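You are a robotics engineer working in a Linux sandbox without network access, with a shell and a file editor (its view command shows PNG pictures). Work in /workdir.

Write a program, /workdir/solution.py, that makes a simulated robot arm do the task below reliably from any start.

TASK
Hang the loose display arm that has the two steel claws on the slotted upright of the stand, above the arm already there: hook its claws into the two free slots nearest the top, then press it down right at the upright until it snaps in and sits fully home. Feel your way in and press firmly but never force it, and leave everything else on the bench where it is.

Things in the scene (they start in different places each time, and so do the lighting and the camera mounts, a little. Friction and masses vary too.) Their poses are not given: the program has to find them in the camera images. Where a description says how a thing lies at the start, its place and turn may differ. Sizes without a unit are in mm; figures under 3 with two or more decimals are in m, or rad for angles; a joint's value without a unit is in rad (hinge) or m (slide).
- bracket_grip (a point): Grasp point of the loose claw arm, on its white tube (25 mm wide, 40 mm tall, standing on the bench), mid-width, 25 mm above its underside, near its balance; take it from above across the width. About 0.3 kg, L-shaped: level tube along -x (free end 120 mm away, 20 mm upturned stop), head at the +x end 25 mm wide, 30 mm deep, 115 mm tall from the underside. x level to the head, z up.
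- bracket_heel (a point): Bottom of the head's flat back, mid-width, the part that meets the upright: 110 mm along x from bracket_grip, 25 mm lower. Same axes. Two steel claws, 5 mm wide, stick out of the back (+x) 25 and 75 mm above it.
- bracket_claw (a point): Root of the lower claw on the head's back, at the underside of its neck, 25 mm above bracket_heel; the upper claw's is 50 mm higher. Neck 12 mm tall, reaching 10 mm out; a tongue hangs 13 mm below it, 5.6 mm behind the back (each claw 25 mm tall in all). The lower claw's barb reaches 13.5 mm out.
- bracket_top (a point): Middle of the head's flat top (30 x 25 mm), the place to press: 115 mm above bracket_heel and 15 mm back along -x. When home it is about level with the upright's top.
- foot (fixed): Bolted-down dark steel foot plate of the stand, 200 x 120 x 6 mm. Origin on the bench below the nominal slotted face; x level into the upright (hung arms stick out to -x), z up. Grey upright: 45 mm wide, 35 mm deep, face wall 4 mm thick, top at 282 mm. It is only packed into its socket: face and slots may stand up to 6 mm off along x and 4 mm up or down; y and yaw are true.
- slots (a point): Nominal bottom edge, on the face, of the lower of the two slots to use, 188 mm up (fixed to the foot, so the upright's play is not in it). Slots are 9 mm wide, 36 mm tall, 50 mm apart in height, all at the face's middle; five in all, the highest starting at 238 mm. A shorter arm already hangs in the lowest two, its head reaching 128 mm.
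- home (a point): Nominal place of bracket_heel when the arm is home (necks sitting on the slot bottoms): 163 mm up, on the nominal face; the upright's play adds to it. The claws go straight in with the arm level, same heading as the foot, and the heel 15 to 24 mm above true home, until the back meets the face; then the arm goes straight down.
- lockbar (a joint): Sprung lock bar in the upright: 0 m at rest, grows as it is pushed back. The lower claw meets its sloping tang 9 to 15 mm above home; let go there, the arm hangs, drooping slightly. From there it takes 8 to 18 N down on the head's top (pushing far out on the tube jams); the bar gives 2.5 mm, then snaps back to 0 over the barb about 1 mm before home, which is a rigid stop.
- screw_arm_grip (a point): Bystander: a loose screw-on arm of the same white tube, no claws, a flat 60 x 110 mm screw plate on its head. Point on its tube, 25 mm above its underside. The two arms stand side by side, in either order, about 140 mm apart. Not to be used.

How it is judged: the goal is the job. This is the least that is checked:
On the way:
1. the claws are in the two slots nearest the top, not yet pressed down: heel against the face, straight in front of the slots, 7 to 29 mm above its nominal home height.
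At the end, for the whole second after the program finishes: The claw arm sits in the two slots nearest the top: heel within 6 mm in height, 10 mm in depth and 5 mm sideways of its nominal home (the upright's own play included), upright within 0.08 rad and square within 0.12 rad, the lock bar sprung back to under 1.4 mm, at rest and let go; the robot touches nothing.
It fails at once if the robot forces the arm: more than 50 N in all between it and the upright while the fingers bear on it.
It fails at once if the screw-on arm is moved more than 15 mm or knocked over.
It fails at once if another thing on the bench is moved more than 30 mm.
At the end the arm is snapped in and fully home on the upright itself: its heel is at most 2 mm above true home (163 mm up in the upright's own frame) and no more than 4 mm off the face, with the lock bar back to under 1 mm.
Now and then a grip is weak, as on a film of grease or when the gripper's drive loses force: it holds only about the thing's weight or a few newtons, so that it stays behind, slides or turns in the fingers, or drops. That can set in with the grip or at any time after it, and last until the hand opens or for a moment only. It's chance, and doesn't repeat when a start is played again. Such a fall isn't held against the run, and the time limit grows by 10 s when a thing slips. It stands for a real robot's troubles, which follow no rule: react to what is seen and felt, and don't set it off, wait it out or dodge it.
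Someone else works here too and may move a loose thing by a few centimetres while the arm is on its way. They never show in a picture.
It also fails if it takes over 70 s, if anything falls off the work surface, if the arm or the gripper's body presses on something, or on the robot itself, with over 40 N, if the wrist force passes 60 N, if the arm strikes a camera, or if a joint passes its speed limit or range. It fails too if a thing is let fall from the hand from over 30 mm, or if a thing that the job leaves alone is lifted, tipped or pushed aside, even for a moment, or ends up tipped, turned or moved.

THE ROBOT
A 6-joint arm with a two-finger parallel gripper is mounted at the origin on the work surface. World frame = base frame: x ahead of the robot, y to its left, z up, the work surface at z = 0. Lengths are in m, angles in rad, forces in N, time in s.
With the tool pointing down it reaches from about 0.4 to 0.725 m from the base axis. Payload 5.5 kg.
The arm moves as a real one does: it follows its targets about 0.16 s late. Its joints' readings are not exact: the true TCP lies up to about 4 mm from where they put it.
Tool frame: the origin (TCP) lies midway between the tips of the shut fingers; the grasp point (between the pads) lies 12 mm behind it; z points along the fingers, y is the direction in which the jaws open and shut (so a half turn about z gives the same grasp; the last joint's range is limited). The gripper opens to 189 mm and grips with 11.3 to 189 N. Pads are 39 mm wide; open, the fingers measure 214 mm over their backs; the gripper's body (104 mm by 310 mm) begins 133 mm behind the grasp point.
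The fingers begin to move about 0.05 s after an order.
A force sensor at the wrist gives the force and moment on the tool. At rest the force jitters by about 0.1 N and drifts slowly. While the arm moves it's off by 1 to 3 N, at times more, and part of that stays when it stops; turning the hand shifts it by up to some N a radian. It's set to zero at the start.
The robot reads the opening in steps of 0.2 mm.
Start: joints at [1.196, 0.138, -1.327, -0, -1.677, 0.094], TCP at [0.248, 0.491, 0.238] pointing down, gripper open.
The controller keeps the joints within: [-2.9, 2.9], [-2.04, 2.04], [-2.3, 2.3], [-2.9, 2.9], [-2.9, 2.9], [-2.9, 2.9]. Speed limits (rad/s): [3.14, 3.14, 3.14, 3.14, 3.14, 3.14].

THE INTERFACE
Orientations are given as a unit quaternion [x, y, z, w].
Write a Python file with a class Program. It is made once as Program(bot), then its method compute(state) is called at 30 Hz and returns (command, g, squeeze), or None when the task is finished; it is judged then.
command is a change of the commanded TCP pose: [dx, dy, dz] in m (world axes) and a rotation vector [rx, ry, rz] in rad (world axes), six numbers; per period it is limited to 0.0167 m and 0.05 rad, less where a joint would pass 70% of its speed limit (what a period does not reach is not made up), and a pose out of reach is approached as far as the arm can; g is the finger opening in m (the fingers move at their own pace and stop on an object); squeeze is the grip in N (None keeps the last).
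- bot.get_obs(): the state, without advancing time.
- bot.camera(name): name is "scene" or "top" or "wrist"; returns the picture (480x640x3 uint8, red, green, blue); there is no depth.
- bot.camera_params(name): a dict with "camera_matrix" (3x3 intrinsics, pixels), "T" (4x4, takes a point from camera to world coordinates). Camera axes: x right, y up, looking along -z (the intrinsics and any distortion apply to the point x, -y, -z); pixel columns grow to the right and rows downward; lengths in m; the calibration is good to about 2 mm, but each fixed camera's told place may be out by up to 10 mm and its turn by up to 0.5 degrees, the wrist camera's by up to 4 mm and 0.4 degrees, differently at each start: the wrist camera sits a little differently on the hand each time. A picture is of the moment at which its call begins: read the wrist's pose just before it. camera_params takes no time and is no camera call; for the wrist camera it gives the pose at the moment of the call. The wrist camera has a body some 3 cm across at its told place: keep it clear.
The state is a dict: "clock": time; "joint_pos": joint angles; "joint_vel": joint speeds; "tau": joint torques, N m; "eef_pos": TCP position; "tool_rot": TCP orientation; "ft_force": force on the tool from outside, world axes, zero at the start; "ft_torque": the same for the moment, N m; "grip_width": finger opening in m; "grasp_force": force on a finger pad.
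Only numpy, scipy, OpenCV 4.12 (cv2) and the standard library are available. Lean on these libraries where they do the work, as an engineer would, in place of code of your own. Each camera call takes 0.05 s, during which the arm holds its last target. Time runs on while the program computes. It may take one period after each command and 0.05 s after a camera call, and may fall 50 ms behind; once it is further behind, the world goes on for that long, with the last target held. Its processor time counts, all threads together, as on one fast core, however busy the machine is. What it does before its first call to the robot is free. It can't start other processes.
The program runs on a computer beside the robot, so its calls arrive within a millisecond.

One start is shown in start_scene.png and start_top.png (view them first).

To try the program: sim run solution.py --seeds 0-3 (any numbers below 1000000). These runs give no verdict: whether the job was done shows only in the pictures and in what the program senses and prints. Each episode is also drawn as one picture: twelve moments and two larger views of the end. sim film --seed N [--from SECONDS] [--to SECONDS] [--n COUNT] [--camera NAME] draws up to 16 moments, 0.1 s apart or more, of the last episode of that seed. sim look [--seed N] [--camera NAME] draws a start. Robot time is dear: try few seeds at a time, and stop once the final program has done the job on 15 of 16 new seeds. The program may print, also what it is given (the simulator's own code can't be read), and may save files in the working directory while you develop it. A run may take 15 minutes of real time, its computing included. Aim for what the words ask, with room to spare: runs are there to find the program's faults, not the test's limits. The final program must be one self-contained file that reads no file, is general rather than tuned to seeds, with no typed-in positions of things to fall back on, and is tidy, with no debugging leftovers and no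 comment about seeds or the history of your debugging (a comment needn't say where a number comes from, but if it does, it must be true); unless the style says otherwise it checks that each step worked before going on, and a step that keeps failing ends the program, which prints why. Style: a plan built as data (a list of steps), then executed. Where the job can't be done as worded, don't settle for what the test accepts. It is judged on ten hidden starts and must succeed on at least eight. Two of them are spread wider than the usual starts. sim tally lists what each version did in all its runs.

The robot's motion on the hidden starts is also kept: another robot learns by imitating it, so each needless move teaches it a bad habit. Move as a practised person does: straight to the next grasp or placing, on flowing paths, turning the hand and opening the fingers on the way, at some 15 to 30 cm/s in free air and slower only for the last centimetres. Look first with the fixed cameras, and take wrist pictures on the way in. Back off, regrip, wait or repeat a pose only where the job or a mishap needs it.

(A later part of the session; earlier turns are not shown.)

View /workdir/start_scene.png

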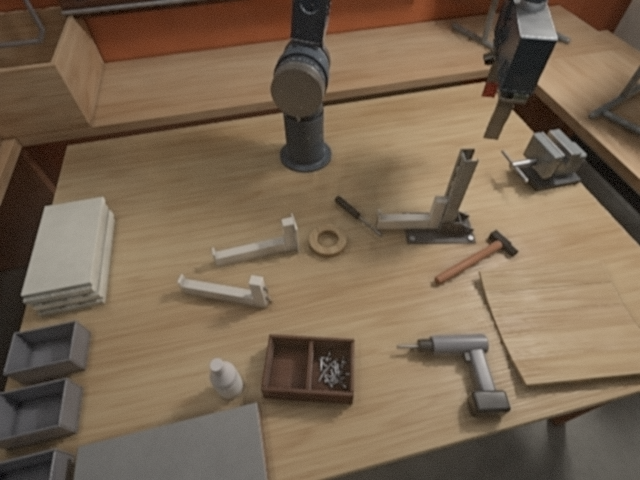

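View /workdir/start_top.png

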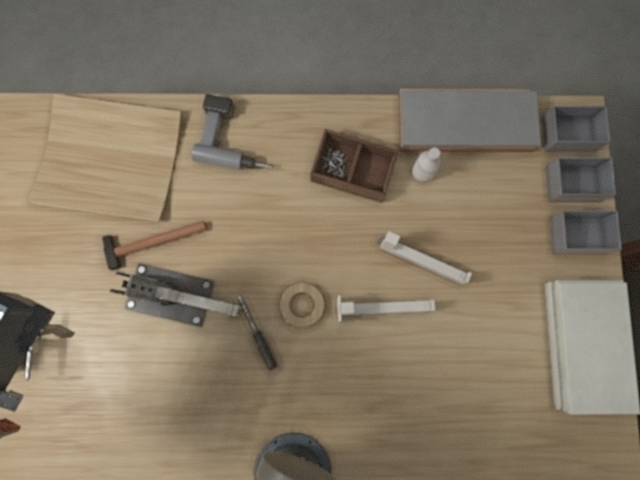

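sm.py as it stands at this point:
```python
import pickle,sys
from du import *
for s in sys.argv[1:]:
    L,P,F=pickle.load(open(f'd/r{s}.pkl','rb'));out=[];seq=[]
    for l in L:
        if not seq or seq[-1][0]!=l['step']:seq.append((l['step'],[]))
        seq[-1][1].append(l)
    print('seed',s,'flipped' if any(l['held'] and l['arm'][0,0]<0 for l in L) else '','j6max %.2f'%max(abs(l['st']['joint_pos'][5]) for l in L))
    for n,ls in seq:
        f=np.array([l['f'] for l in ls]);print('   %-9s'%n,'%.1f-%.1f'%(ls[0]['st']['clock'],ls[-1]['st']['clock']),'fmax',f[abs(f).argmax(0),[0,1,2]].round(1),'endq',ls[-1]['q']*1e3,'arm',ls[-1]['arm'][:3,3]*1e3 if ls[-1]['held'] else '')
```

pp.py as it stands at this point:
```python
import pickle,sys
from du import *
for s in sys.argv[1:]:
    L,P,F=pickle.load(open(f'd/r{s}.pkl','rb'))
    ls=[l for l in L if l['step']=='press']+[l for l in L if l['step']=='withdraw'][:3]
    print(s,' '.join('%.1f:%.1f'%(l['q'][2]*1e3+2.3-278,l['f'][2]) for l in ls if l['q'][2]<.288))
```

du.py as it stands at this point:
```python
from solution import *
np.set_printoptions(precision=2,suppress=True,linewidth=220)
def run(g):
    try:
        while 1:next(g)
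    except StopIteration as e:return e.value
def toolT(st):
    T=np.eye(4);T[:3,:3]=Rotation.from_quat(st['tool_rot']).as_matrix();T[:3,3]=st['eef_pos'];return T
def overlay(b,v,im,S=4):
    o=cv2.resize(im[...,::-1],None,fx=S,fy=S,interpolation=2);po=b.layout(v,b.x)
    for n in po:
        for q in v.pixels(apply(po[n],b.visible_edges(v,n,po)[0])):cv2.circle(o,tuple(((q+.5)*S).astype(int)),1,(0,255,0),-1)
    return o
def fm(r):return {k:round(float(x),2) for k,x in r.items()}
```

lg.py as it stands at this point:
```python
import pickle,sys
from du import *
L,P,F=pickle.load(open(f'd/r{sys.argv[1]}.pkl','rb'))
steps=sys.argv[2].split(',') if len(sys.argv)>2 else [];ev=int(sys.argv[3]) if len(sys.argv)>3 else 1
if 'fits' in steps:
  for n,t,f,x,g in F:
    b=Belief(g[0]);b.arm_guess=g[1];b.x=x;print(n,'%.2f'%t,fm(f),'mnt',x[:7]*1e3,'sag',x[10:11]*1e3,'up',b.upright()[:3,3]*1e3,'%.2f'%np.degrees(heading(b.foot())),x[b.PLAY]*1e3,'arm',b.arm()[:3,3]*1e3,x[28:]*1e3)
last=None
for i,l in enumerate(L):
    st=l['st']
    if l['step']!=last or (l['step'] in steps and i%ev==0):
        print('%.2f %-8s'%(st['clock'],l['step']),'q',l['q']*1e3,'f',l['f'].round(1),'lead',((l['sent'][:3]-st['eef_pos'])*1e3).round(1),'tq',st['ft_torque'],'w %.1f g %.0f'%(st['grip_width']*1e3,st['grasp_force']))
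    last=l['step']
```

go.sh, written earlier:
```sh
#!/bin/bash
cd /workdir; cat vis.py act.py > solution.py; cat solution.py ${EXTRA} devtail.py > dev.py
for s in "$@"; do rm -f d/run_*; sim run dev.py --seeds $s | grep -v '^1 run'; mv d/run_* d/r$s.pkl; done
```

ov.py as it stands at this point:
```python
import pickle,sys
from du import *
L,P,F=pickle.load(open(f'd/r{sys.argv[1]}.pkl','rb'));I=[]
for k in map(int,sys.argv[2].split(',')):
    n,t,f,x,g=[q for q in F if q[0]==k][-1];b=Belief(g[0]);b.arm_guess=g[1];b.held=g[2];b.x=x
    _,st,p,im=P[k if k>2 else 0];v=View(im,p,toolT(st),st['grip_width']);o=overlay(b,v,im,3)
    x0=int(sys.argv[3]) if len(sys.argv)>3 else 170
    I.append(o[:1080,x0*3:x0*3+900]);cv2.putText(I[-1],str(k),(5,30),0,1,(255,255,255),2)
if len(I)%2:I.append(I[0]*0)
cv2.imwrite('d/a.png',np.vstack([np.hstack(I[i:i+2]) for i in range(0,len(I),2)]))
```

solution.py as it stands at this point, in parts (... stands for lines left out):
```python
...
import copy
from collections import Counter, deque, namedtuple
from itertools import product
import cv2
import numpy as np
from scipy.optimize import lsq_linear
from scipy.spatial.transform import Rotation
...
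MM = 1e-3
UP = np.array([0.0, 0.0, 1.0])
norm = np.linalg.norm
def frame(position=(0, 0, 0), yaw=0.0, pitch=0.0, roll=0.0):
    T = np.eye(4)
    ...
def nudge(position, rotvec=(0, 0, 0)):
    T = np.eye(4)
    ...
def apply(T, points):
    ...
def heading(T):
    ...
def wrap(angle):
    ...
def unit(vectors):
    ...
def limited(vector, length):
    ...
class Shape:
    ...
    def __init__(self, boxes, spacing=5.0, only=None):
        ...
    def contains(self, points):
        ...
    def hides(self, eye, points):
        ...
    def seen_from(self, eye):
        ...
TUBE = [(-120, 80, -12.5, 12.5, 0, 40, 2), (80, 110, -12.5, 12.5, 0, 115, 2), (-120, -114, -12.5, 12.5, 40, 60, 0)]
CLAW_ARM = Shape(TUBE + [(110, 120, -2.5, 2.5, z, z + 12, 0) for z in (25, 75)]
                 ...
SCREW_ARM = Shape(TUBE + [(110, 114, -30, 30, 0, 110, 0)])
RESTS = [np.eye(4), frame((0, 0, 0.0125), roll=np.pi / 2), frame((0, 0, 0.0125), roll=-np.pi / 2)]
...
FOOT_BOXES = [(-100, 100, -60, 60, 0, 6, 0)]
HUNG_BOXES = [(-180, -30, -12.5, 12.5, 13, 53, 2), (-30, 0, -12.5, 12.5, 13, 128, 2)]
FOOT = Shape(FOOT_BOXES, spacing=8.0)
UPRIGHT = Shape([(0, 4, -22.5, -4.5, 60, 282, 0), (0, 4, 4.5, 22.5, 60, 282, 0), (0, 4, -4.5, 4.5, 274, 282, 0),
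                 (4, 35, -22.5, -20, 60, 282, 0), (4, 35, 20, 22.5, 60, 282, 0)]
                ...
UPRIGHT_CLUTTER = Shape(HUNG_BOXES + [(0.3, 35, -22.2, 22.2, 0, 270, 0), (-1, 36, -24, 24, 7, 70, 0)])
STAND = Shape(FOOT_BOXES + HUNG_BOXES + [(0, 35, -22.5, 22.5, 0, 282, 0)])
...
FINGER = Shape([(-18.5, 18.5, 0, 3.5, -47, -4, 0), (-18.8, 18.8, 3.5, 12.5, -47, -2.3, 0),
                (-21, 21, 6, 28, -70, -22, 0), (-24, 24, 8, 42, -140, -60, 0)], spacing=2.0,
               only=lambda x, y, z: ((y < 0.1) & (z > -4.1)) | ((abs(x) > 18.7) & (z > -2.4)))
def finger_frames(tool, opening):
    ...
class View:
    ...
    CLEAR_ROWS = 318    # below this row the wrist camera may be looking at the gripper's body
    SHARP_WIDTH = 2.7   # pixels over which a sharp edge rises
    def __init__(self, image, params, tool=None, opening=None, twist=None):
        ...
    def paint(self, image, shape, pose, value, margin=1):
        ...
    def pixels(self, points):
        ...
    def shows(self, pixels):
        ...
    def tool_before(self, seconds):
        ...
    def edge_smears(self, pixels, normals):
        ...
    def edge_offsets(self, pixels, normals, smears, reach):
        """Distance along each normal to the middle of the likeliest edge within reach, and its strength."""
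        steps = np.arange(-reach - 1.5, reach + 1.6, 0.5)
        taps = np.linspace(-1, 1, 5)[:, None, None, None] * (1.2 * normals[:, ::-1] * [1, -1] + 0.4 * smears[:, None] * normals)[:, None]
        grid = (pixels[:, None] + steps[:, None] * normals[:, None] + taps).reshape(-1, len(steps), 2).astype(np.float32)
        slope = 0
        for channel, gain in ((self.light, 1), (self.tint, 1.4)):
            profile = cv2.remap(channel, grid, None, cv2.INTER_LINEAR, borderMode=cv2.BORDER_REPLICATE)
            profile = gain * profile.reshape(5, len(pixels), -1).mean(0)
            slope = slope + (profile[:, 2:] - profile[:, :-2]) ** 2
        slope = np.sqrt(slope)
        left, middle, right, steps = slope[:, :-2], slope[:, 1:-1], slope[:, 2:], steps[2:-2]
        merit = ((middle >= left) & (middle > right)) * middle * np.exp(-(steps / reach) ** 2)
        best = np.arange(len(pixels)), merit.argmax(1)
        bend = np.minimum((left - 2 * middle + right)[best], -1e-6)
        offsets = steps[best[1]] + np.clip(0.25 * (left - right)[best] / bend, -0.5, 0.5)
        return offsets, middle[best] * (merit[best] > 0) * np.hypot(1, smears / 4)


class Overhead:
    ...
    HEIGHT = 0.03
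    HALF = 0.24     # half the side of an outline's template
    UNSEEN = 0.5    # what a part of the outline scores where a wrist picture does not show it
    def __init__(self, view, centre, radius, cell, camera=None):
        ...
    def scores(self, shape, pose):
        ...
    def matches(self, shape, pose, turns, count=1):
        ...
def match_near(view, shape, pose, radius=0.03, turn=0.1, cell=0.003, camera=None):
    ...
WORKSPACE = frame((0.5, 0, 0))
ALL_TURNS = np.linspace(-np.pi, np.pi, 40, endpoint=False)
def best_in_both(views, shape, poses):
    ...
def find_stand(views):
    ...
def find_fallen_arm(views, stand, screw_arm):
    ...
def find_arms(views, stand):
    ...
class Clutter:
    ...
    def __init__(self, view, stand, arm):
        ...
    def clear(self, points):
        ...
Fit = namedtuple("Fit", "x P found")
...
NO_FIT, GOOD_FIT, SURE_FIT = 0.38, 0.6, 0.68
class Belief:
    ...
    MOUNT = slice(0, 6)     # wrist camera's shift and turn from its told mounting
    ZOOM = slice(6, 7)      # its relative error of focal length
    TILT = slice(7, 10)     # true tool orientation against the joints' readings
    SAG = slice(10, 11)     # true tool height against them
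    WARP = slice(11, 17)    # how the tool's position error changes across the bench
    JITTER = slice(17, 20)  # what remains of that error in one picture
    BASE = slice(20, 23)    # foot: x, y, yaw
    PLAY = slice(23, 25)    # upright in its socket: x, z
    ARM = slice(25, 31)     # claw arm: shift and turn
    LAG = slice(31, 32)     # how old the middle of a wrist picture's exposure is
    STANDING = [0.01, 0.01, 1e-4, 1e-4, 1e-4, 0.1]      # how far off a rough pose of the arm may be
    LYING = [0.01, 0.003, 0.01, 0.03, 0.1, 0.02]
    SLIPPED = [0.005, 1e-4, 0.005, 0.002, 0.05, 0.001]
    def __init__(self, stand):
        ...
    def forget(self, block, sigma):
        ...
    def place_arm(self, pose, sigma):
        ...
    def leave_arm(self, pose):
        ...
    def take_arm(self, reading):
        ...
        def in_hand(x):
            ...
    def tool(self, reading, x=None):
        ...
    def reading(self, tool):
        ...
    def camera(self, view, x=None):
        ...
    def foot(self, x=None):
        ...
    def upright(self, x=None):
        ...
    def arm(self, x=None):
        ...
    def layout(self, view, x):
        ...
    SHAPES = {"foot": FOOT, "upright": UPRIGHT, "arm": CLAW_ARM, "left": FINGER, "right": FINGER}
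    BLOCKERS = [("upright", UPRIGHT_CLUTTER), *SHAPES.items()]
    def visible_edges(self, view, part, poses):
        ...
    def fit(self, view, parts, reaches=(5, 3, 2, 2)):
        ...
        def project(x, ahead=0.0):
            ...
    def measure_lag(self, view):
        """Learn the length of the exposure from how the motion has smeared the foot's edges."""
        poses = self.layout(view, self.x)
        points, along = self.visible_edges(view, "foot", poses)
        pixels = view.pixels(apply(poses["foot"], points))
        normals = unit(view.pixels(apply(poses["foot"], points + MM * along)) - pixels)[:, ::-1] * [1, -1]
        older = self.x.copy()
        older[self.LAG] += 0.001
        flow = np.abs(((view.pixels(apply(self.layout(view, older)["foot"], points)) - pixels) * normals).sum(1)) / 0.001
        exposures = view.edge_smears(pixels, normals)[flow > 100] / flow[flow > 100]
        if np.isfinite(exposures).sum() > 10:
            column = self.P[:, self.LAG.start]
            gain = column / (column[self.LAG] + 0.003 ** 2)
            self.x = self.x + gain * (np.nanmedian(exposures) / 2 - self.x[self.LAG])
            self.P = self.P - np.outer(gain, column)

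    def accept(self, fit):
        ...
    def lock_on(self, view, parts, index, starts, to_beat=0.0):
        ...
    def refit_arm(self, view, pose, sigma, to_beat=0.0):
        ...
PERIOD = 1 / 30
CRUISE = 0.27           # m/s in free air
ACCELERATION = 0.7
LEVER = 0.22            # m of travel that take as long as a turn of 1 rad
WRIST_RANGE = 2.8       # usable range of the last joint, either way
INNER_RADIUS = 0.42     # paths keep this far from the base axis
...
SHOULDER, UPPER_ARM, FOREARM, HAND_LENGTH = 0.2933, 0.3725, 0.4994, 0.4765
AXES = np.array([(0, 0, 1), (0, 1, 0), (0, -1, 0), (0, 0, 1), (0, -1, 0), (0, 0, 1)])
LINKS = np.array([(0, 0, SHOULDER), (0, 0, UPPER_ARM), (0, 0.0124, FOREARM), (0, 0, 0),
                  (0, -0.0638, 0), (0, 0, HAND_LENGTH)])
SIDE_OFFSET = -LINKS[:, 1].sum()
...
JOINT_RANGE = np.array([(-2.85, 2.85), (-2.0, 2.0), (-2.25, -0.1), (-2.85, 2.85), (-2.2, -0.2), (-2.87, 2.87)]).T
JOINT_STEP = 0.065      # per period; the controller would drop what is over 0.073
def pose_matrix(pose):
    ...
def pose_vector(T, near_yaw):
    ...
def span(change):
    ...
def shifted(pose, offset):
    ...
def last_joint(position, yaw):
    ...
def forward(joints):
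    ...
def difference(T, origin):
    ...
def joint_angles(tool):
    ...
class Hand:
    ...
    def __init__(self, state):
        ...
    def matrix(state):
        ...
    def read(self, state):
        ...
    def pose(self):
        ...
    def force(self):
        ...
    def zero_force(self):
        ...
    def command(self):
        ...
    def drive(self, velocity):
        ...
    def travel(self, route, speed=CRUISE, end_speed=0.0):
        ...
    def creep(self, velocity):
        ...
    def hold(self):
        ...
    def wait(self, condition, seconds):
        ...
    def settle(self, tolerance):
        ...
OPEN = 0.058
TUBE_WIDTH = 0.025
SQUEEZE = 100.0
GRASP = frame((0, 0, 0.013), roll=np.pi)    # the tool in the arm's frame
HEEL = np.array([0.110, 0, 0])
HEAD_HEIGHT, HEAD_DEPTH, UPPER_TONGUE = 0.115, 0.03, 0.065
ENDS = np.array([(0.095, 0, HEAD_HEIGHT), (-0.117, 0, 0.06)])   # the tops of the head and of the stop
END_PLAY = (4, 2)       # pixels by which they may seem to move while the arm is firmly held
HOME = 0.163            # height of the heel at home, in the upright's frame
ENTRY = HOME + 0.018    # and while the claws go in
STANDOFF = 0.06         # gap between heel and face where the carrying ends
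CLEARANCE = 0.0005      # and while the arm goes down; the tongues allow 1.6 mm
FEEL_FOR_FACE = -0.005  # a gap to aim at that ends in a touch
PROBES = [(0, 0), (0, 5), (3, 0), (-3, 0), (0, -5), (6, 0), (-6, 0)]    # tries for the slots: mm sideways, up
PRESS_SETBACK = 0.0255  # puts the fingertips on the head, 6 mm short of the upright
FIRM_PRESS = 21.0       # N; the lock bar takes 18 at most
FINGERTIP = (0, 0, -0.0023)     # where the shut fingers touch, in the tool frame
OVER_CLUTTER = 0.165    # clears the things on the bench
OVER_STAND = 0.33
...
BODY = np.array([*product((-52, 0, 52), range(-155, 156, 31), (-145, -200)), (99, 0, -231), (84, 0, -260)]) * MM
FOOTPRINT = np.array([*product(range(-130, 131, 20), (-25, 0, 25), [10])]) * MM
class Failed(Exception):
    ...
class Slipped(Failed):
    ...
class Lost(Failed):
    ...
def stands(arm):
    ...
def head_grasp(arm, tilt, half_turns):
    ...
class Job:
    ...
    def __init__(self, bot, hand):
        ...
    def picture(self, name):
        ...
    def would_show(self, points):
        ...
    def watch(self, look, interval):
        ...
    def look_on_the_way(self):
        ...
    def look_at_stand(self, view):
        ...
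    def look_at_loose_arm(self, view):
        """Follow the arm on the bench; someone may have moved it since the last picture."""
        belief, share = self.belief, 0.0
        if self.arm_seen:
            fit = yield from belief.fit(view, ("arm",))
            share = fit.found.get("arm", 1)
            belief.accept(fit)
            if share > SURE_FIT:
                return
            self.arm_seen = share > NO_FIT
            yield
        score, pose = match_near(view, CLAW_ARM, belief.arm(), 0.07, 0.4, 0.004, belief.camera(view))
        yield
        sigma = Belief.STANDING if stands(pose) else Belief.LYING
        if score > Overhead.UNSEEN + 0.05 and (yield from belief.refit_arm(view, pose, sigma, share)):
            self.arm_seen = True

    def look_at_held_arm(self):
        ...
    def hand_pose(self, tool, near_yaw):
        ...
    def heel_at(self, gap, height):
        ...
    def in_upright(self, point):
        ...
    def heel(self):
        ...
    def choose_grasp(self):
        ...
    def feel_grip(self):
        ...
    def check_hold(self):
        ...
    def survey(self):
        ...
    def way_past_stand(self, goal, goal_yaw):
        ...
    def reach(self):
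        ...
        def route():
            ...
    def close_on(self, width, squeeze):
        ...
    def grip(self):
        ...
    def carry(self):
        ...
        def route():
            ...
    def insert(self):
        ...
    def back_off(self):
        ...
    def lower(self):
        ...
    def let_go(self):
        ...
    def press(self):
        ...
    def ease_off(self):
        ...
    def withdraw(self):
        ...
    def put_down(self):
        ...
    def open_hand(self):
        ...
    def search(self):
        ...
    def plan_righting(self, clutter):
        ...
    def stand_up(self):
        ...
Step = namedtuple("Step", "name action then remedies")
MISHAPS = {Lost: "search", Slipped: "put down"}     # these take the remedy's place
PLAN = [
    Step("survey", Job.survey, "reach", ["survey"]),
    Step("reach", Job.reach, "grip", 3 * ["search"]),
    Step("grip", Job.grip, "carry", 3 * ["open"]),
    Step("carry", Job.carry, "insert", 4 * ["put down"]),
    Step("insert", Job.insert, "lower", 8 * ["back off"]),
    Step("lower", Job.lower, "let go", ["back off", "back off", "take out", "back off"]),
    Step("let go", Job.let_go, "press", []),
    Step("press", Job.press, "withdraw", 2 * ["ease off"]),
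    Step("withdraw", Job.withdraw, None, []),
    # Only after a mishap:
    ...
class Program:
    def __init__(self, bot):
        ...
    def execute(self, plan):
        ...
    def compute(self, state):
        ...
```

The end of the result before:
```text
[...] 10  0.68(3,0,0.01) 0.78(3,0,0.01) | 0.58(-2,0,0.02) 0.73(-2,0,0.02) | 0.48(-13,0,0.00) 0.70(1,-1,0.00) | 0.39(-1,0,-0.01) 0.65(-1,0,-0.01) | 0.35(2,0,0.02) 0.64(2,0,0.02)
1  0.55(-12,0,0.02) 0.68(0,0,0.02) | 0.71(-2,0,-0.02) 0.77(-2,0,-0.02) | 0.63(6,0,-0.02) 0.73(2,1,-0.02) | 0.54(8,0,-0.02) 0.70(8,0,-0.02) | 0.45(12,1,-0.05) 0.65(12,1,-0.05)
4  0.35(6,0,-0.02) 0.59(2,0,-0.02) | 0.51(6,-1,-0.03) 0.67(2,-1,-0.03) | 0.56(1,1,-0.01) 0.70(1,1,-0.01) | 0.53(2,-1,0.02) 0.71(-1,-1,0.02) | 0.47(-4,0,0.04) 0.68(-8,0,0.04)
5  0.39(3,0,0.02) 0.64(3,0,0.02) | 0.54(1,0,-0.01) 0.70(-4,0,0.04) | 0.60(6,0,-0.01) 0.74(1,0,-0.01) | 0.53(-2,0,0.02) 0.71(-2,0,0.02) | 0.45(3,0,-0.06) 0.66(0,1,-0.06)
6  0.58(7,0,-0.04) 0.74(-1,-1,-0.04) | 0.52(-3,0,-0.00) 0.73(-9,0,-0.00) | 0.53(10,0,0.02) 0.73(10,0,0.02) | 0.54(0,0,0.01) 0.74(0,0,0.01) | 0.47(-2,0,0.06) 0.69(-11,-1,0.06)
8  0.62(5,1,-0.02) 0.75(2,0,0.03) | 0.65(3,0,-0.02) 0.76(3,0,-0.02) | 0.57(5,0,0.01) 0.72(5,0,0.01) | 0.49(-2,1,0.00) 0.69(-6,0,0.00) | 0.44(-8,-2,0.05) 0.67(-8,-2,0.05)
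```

```bash
cd /workdir && python3 - <<'E'
import pickle
L,P,F=pickle.load(open('d/r101.pkl','rb'))
print([(round(l['st']['clock'],2),round(l['st']['grasp_force'])) for l in L if 16.2<l['st']['clock']<16.9])
v=open('vis.py').read();a=open('act.py').read()
a=a.replace("Overhead.UNSEEN + 0.05","Overhead.UNSEEN + 0.03")
i=v.index("        taps = np.linspace");j=v.index("        slope = 0")
v=v[:i]+'''        spread = 1.2 * normals[:, ::-1] * [1, -1] + 0.4 * smears[:, None] * normals     # to average over
        taps = pixels + np.linspace(-1, 1, 5)[:, None, None] * spread
        grid = (taps[:, :, None] + steps[:, None] * normals[:, None]).reshape(-1, len(steps), 2).astype(np.float32)
'''+v[j:]
i=v.index("        older = self.x.copy()");j=v.index("        exposures = view")
v=v[:i]+'''        older = self.x.copy()
        older[self.LAG] += 0.001
        moved = view.pixels(apply(self.layout(view, older)["foot"], points)) - pixels
        flow = np.abs((moved * normals).sum(1)) / 0.001
'''+v[j:]
open('vis.py','w').write(v);open('act.py','w').write(a)
E
./go.sh 100 101; awk 'length>120' solution.py; python3 sm.py 100 101; python3 pp.py 100 101
```

```text
[(16.22, 0), (16.25, 0), (16.28, 0), (16.32, 0), (16.35, 0), (16.38, 0), (16.42, 100), (16.45, 100), (16.53, 100), (16.57, 100), (16.6, 63), (16.63, 45), (16.67, 41), (16.7, 40), (16.73, 98), (16.77, 100), (16.8, 100), (16.83, 100), (16.87, 100)]
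seed 100: ran (15.44 s, 0.19 s of it while the program computed)
  peaks (forces smoothed over 0.04 s; joint_speed as a share of its limit): {'wrist_N': 13.97, 'joint_speed': 0.39}
  printed:
    The claw arm is snapped in and home.
seed 100 drawn, picture: /workdir/pics/film_49_100.png
seed 101: ran (16.31 s, 0.17 s of it while the program computed)
  peaks (forces smoothed over 0.04 s; joint_speed as a share of its limit): {'wrist_N': 12.22, 'joint_speed': 0.5}
  printed:
    The claw arm is snapped in and home.
seed 101 drawn, picture: /workdir/pics/film_50_101.png
seed 100 flipped j6max 2.22
   survey    0.0-0.0 fmax [0. 0. 0.] endq [271.66 322.77 238.03] arm 
   reach     0.4-5.3 fmax [4.3 4.3 5.8] endq [-518.22 -221.96   17.07] arm 
   grip      5.3-5.5 fmax [ 1.4  2.  -0.8] endq [-518.57 -222.13   12.4 ] arm 
   carry     5.5-8.1 fmax [  6.7   5.5 -10.4] endq [-90.11  -6.22 216.47] arm [ 0.38  0.04 15.17]
   insert    8.2-10.2 fmax [2.1 0.7 1.3] endq [ -1.25   0.31 181.45] arm [ 0.27  0.04 14.85]
   lower     10.3-11.0 fmax [-4.7 -0.3  4.6] endq [ -0.63   0.01 172.06] arm [ 0.27  0.04 14.85]
   let go    11.1-12.1 fmax [-5.   1.5  7.3] endq [-40.79   1.02 299.96] arm 
   press     12.2-13.5 fmax [ 3.4  1.2 10.5] endq [-25.5    0.03 275.91] arm 
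   withdraw  13.5-14.0 fmax [-3.2  1.7 16.2] endq [-25.69   0.3  300.05] arm 
   end       14.0-14.0 fmax [-0.4 -0.4  0.2] endq [-25.62   0.22 301.33] arm 
seed 101 flipped j6max 1.80
   survey    0.0-0.0 fmax [0. 0. 0.] endq [374.85 366.68 238.03] arm 
   reach     0.4-5.2 fmax [-4.9 -3.2 -4.3] endq [-516.8    94.75   13.81] arm 
   grip      5.2-5.4 fmax [ 6.6 10.4  1.8] endq [-516.79   95.15    9.74] arm 
   carry     5.5-8.7 fmax [-6.7 -3.8 10.6] endq [-85.48   8.26 210.41] arm [-0.7   0.05 14.16]
   insert    8.8-10.8 fmax [-3.1  1.9  5. ] endq [ -1.7    0.03 181.49] arm [-0.68  0.05 14.11]
   lower     10.9-11.6 fmax [-8.3  0.6  5.2] endq [ -1.45  -0.14 172.08] arm [-0.68  0.05 14.11]
   let go    11.7-12.8 fmax [-9.3  1.4  6.3] endq [-40.02   0.9  301.49] arm 
   press     12.8-14.4 fmax [-1.9  1.3  8.8] endq [-25.11  -0.04 275.08] arm 
   withdraw  14.4-14.9 fmax [-1.9  1.9 13.5] endq [-24.92   0.52 299.25] arm 
   end       14.9-14.9 fmax [-0.4 -0.1  0.4] endq [-24.9    0.43 300.52] arm 
100 11.9:-0.8 10.8:-0.4 9.8:-0.7 8.9:-0.5 8.2:5.0 7.6:0.2 7.1:1.8 6.7:2.8 6.4:3.2 6.2:3.9 5.9:4.5 5.6:4.7 5.4:5.4 5.1:5.7 4.8:6.2 4.4:6.0 4.1:6.2 3.7:5.8 3.4:6.2 3.0:6.2 2.6:0.4 2.0:-0.8 1.5:-0.6 1.0:-0.4 0.7:-0.1 0.3:1.7 0.2:10.5 0.2:12.7 0.1:16.2 0.1:12.5
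101 11.7:-1.4 11.1:-1.1 10.8:-0.9 10.4:-0.8 10.2:-0.8 9.9:-0.8 9.7:-0.6 9.4:-0.3 9.1:-0.7 8.8:-0.8 8.5:-0.5 8.2:2.9 8.0:3.7 7.8:3.6 7.5:4.0 7.2:4.0 6.7:-0.5 6.2:0.3 5.7:0.2 5.3:0.8 4.9:1.2 4.6:1.2 4.2:0.7 3.9:-0.2 3.5:-0.1 3.1:-0.3 2.7:-0.5 2.3:-0.0 2.0:-0.6 1.6:-1.0 1.2:-0.7 0.8:-0.8 0.5:-0.8 0.1:-0.5 -0.2:-0.7 -0.6:4.1 -0.6:8.8 -0.7:11.0 -0.7:13.5 -0.7:10.5
```

```bash
cd /workdir && cat vis.py act.py > solution.py && sim run solution.py --seeds 200-203
```

```text
seed 200: ran (14.96 s, 0.19 s of it while the program computed)
  peaks (forces smoothed over 0.04 s; joint_speed as a share of its limit): {'wrist_N': 14.37, 'joint_speed': 0.28}
  printed:
    The claw arm is snapped in and home.
seed 201: ran (15.24 s, 0.23 s of it while the program computed)
  peaks (forces smoothed over 0.04 s; joint_speed as a share of its limit): {'wrist_N': 13.66, 'joint_speed': 0.35}
  printed:
    The claw arm is snapped in and home.
seed 202: ran (16.78 s, 0.22 s of it while the program computed)
  peaks (forces smoothed over 0.04 s; joint_speed as a share of its limit): {'wrist_N': 13.68, 'joint_speed': 0.38}
  printed:
    The claw arm is snapped in and home.
seed 203: ran (14.86 s, 0.17 s of it while the program computed)
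  peaks (forces smoothed over 0.04 s; joint_speed as a share of its limit): {'wrist_N': 14.62, 'joint_speed': 0.39}; upsets: ['bracket was moved 23 mm at 3.9 s']
  printed:
    The claw arm is snapped in and home.
seed 200 drawn, picture: /workdir/pics/film_54_200.png
seed 201 drawn, picture: /workdir/pics/film_54_201.png
seed 202 drawn, picture: /workdir/pics/film_54_202.png
seed 203 drawn, picture: /workdir/pics/film_54_203.png
4 run
```

View /workdir/pics/film_54_202.png

```bash
cd /workdir && sim run solution.py --seeds 204-207
```

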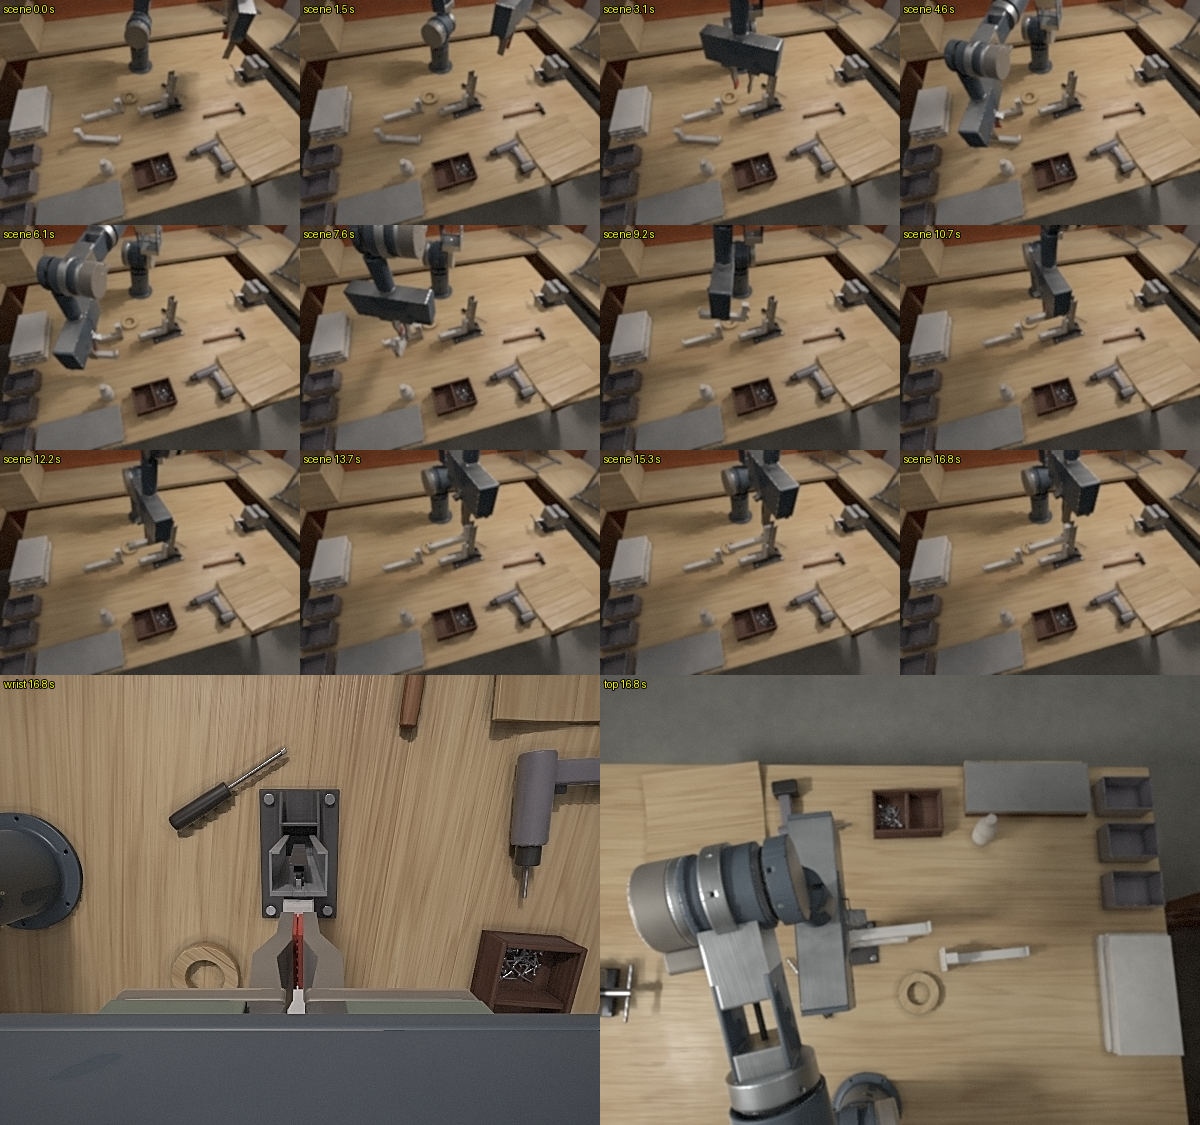

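```text
seed 204: ran (15.03 s, 0.17 s of it while the program computed)
  peaks (forces smoothed over 0.04 s; joint_speed as a share of its limit): {'wrist_N': 13.12, 'joint_speed': 0.31}
  printed:
    The claw arm is snapped in and home.
seed 205: ran (15.13 s, 0.2 s of it while the program computed)
  peaks (forces smoothed over 0.04 s; joint_speed as a share of its limit): {'wrist_N': 15.38, 'joint_speed': 0.49}; upsets: ['bracket was moved 21 mm at 3.4 s']
  printed:
    The claw arm is snapped in and home.
seed 206: ran (17.37 s, 0.17 s of it while the program computed)
  peaks (forces smoothed over 0.04 s; joint_speed as a share of its limit): {'wrist_N': 13.79, 'joint_speed': 0.39}; upsets: ['bracket was moved 22 mm at 4.2 s']
  printed:
    The claw arm is snapped in and home.
seed 207: ran (15.91 s, 0.19 s of it while the program computed)
  peaks (forces smoothed over 0.04 s; joint_speed as a share of its limit): {'wrist_N': 12.83, 'joint_speed': 0.34}; upsets: ['bracket was moved 16 mm at 3.9 s']
  printed:
    The claw arm is snapped in and home.
seed 204 drawn, picture: /workdir/pics/film_58_204.png
seed 205 drawn, picture: /workdir/pics/film_58_205.png
seed 206 drawn, picture: /workdir/pics/film_58_206.png
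seed 207 drawn, picture: /workdir/pics/film_58_207.png
4 run
```

```bash
cd /workdir && sim run solution.py --seeds 208-211 | grep -v drawn
```

```text
seed 208: ran (15.81 s, 0.23 s of it while the program computed)
  peaks (forces smoothed over 0.04 s; joint_speed as a share of its limit): {'wrist_N': 13.47, 'joint_speed': 0.24}
  printed:
    The claw arm is snapped in and home.
seed 209: ran (21.74 s, 0.19 s of it while the program computed)
  peaks (forces smoothed over 0.04 s; joint_speed as a share of its limit): {'wrist_N': 15.96, 'joint_speed': 0.6}
  printed:
    6.6 s, step 'carry': the arm has slipped in the fingers.
    The claw arm is snapped in and home.
seed 210: ran (22.15 s, 0.2 s of it while the program computed)
  peaks (forces smoothed over 0.04 s; joint_speed as a share of its limit): {'wrist_N': 14.94, 'joint_speed': 0.45}; upsets: ['bracket was moved 23 mm at 3.7 s']
  printed:
    7.5 s, step 'insert': the arm has slipped in the fingers.
    The claw arm is snapped in and home.
seed 211: ran (17.21 s, 0.19 s of it while the program computed)
  peaks (forces smoothed over 0.04 s; joint_speed as a share of its limit): {'wrist_N': 12.31, 'joint_speed': 0.46}; upsets: ['bracket was moved 22 mm at 4.3 s']
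  printed:
    6.1 s, step 'carry': the arm has slipped in the fingers.
    The claw arm is snapped in and home.
4 run
```

```bash
cd /workdir && ./go.sh 209 210 211 | grep -v "drawn\|peaks"; python3 - <<'E'
import pickle
from du import *
for s in (209,210,211,100,101):
    L,P,F=pickle.load(open(f'd/r{s}.pkl','rb'));o=[];e0=None
    for n,t,f,x,g in F:
        if not g[2]:e0=None;continue
        b=Belief(g[0]);b.arm_guess=g[1];b.held=True;b.x=x;_,st,p,im=P[n];v=View(im,p,toolT(st),st['grip_width'],np.zeros(6))
        e=v.pixels(apply(b.layout(v,x)['arm'],ENDS));e0=e if e0 is None else e0
        o.append('%.1f:%.2f/%.1f'%(t,f.get('arm',-1),norm(e-e0,axis=1)[v.shows(e)].max()))
    print(s,'flipped' if g[1][0,0]<0 else '','gmin',min(l['st']['grasp_force'] for l in L if l['step'] in('carry','insert','lower')),' '.join(o))
E
```

```text
seed 209: ran (15.01 s, 0.24 s of it while the program computed)
  printed:
    The claw arm is snapped in and home.
seed 210: ran (14.65 s, 0.18 s of it while the program computed)
  printed:
    The claw arm is snapped in and home.
seed 211: ran (41.56 s, 0.19 s of it while the program computed)
  printed:
    11.6 s, step 'lower': the arm catches on the way down.
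    17.1 s, step 'lower': the arm catches on the way down.
    22.5 s, step 'lower': the arm catches on the way down.
    The claw arm is snapped in and home.
209 flipped gmin 99.94764447212219 5.3:1.00/0.0 5.6:1.00/0.0 5.9:1.00/0.0 6.2:1.00/0.0 6.6:0.93/0.0 6.9:1.00/0.1 7.2:0.98/0.0 7.5:1.00/0.1 7.8:1.00/0.1 8.1:1.00/0.1 8.4:1.00/0.1 10.6:1.00/0.0
210 flipped gmin 99.92906928062439 5.3:1.00/0.0 5.6:1.00/0.1 5.9:1.00/0.1 6.2:1.00/0.1 6.5:1.00/0.2 6.8:1.00/0.2 7.2:1.00/0.2 7.5:1.00/0.2 7.8:1.00/0.2 9.9:1.00/0.2
211 flipped gmin 99.93193030357361 6.0:0.64/0.0 6.4:0.71/0.1 6.7:0.54/0.1 7.0:0.57/0.1 7.3:0.57/0.1 7.6:0.61/0.2 7.9:0.61/0.3 8.3:0.57/0.3 8.6:0.46/0.2 8.9:0.50/0.3 9.1:0.54/0.3 9.4:0.57/0.3 9.7:0.64/0.7 12.9:0.82/0.6 13.2:0.71/0.6 13.5:0.61/0.7 13.8:0.57/0.7 14.1:0.57/0.7 14.4:0.64/0.7 18.2:0.75/0.6 18.5:0.79/0.6 18.9:0.68/0.7 19.2:0.54/0.7 19.3:0.50/0.7 19.6:0.54/0.7 19.9:0.68/0.7 23.5:0.75/0.7 23.9:0.75/0.6 24.2:0.64/0.7 24.5:0.64/0.7 31.3:1.00/0.0 31.6:1.00/0.1 31.9:1.00/0.4 32.2:1.00/0.1 32.5:0.93/0.3 32.9:1.00/0.1 33.2:1.00/0.2 33.5:0.93/0.6 33.8:1.00/0.6 34.1:1.00/0.7 34.3:1.00/0.7 34.6:1.00/0.8 34.9:1.00/0.8 37.1:1.00/0.8
100 flipped gmin 99.9455201625824 5.6:1.00/0.0 6.0:1.00/0.1 6.3:0.96/0.1 6.6:1.00/0.1 6.9:1.00/0.2 7.2:1.00/0.1 7.5:1.00/0.1 7.9:1.00/0.4 8.2:0.89/0.5 8.3:0.96/0.6 8.6:1.00/0.4 8.9:1.00/0.4 11.1:1.00/0.4
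101 flipped gmin 99.84520554542542 5.6:1.00/0.0 5.9:1.00/0.1 6.2:1.00/0.4 6.5:1.00/0.4 6.8:1.00/0.3 7.2:1.00/0.4 7.5:1.00/0.4 7.8:1.00/0.4 8.1:1.00/0.4 8.4:1.00/0.5 8.7:1.00/0.5 8.9:1.00/0.6 9.2:1.00/0.6 9.5:1.00/0.6 11.7:1.00/0.7
```

```bash
cd /workdir && python3 lg.py 211 fits | grep "{" | sed 's/mnt.*sag/sag/; s/up.*arm \[/arm [/' | awk '$2>2.5 && $2<6.5' | cut -c1-140; sed -i "s/v=View(im,p,toolT(st),st\['grip_width'\])/v=View(im,p,toolT(st),st['grip_width'],forward(st['joint_pos'])[1]@st['joint_vel'])/" ov.py; python3 - <<'E'
import pickle
L,P,F=pickle.load(open('/workdir/d/r211.pkl','rb'));print([(i,round(p[1]['clock'],2)) for i,p in enumerate(P[:20])])
E
python3 ov.py 211 13,14,15,17
```

View /workdir/d/a.png

```text
6 3.24 {'arm': 0.81} sag [-0.1] arm [ 536.43 -397.77   -0.  ] [ 0.    0.   -6.75  8.32]
6 3.31 {'arm': 0.89} sag [-0.19] arm [ 536.58 -397.2    -0.  ] [  0.     0.   -13.7    8.33]
7 3.46 {'arm': 0.87} sag [-0.02] arm [ 536.62 -397.14   -0.  ] [  0.     0.   -10.08   8.38]
8 3.71 {'arm': 0.9} sag [0.01] arm [ 536.72 -396.5    -0.  ] [ 0.    0.   -9.95  8.37]
9 3.96 {'arm': 0.87} sag [-0.09] arm [ 536.82 -395.91    0.  ] [ 0.    0.   -9.31  8.43]
10 4.21 {'arm': 0.84} sag [-0.22] arm [ 536.89 -395.52    0.  ] [ 0.    0.   -9.03  8.51]
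11 4.46 {'arm': 0.21} sag [-0.22] arm [ 536.89 -395.52    0.  ] [ 0.    0.   -9.03  8.51]
11 4.56 {'arm': 0.7} sag [-0.16] arm [ 557.93 -389.12    0.  ] [-0.   -0.   27.12  8.53]
11 4.62 {'arm': 0.7} sag [-0.11] arm [ 563.97 -389.22    0.  ] [-0.    0.   28.01  8.54]
11 4.69 {'arm': 0.68} sag [-0.19] arm [ 557.85 -388.75    0.  ] [ 0.   -0.   21.94  8.52]
11 4.76 {'arm': 0.67} sag [-0.1] arm [ 564.07 -389.13    0.  ] [-0.    0.   27.94  8.54]
11 4.83 {'arm': 0.79} sag [-0.19] arm [ 551.63 -387.98    0.  ] [ 0.   -0.   21.64  8.52]
12 4.97 {'arm': 0.79} sag [0.04] arm [ 552.01 -387.07    0.  ] [ 0.   -0.    2.04  8.44]
13 5.22 {'arm': 0.83} sag [-0.] arm [ 551.94 -387.09    0.  ] [ 0.   -0.    0.74  8.3 ]
14 5.47 {'arm': 0.79} sag [0.1] arm [ 551.97 -387.16    0.  ] [ 0.   -0.    0.14  8.24]
16 6.04 {'arm': 0.64} sag [-0.04] arm [ 0.28  0.03 14.3 ] [-0.38  0.09 -0.11  8.31]
17 6.36 {'arm': 0.71} sag [-0.11] arm [ 0.28  0.03 14.18] [-0.43  0.27 -0.09  8.32]
[(0, 0.0), (1, 0.05), (2, 0.1), (3, 1.41), (4, 1.66), (5, 1.91), (6, 3.12), (7, 3.38), (8, 3.62), (9, 3.88), (10, 4.12), (11, 4.38), (12, 4.89), (13, 5.14), (14, 5.39), (15, 5.64), (16, 5.96), (17, 6.28), (18, 6.59), (19, 6.91)]
Traceback (most recent call last):
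  File "/workdir/ov.py", line 5, in <module>
    n,t,f,x,g=[q for q in F if q[0]==k][-1];b=Belief(g[0]);b.arm_guess=g[1];b.held=g[2];b.x=x
              ~~~~~~~~~~~~~~~~~~~~~~~~~^^^^
IndexError: list index out of range
```

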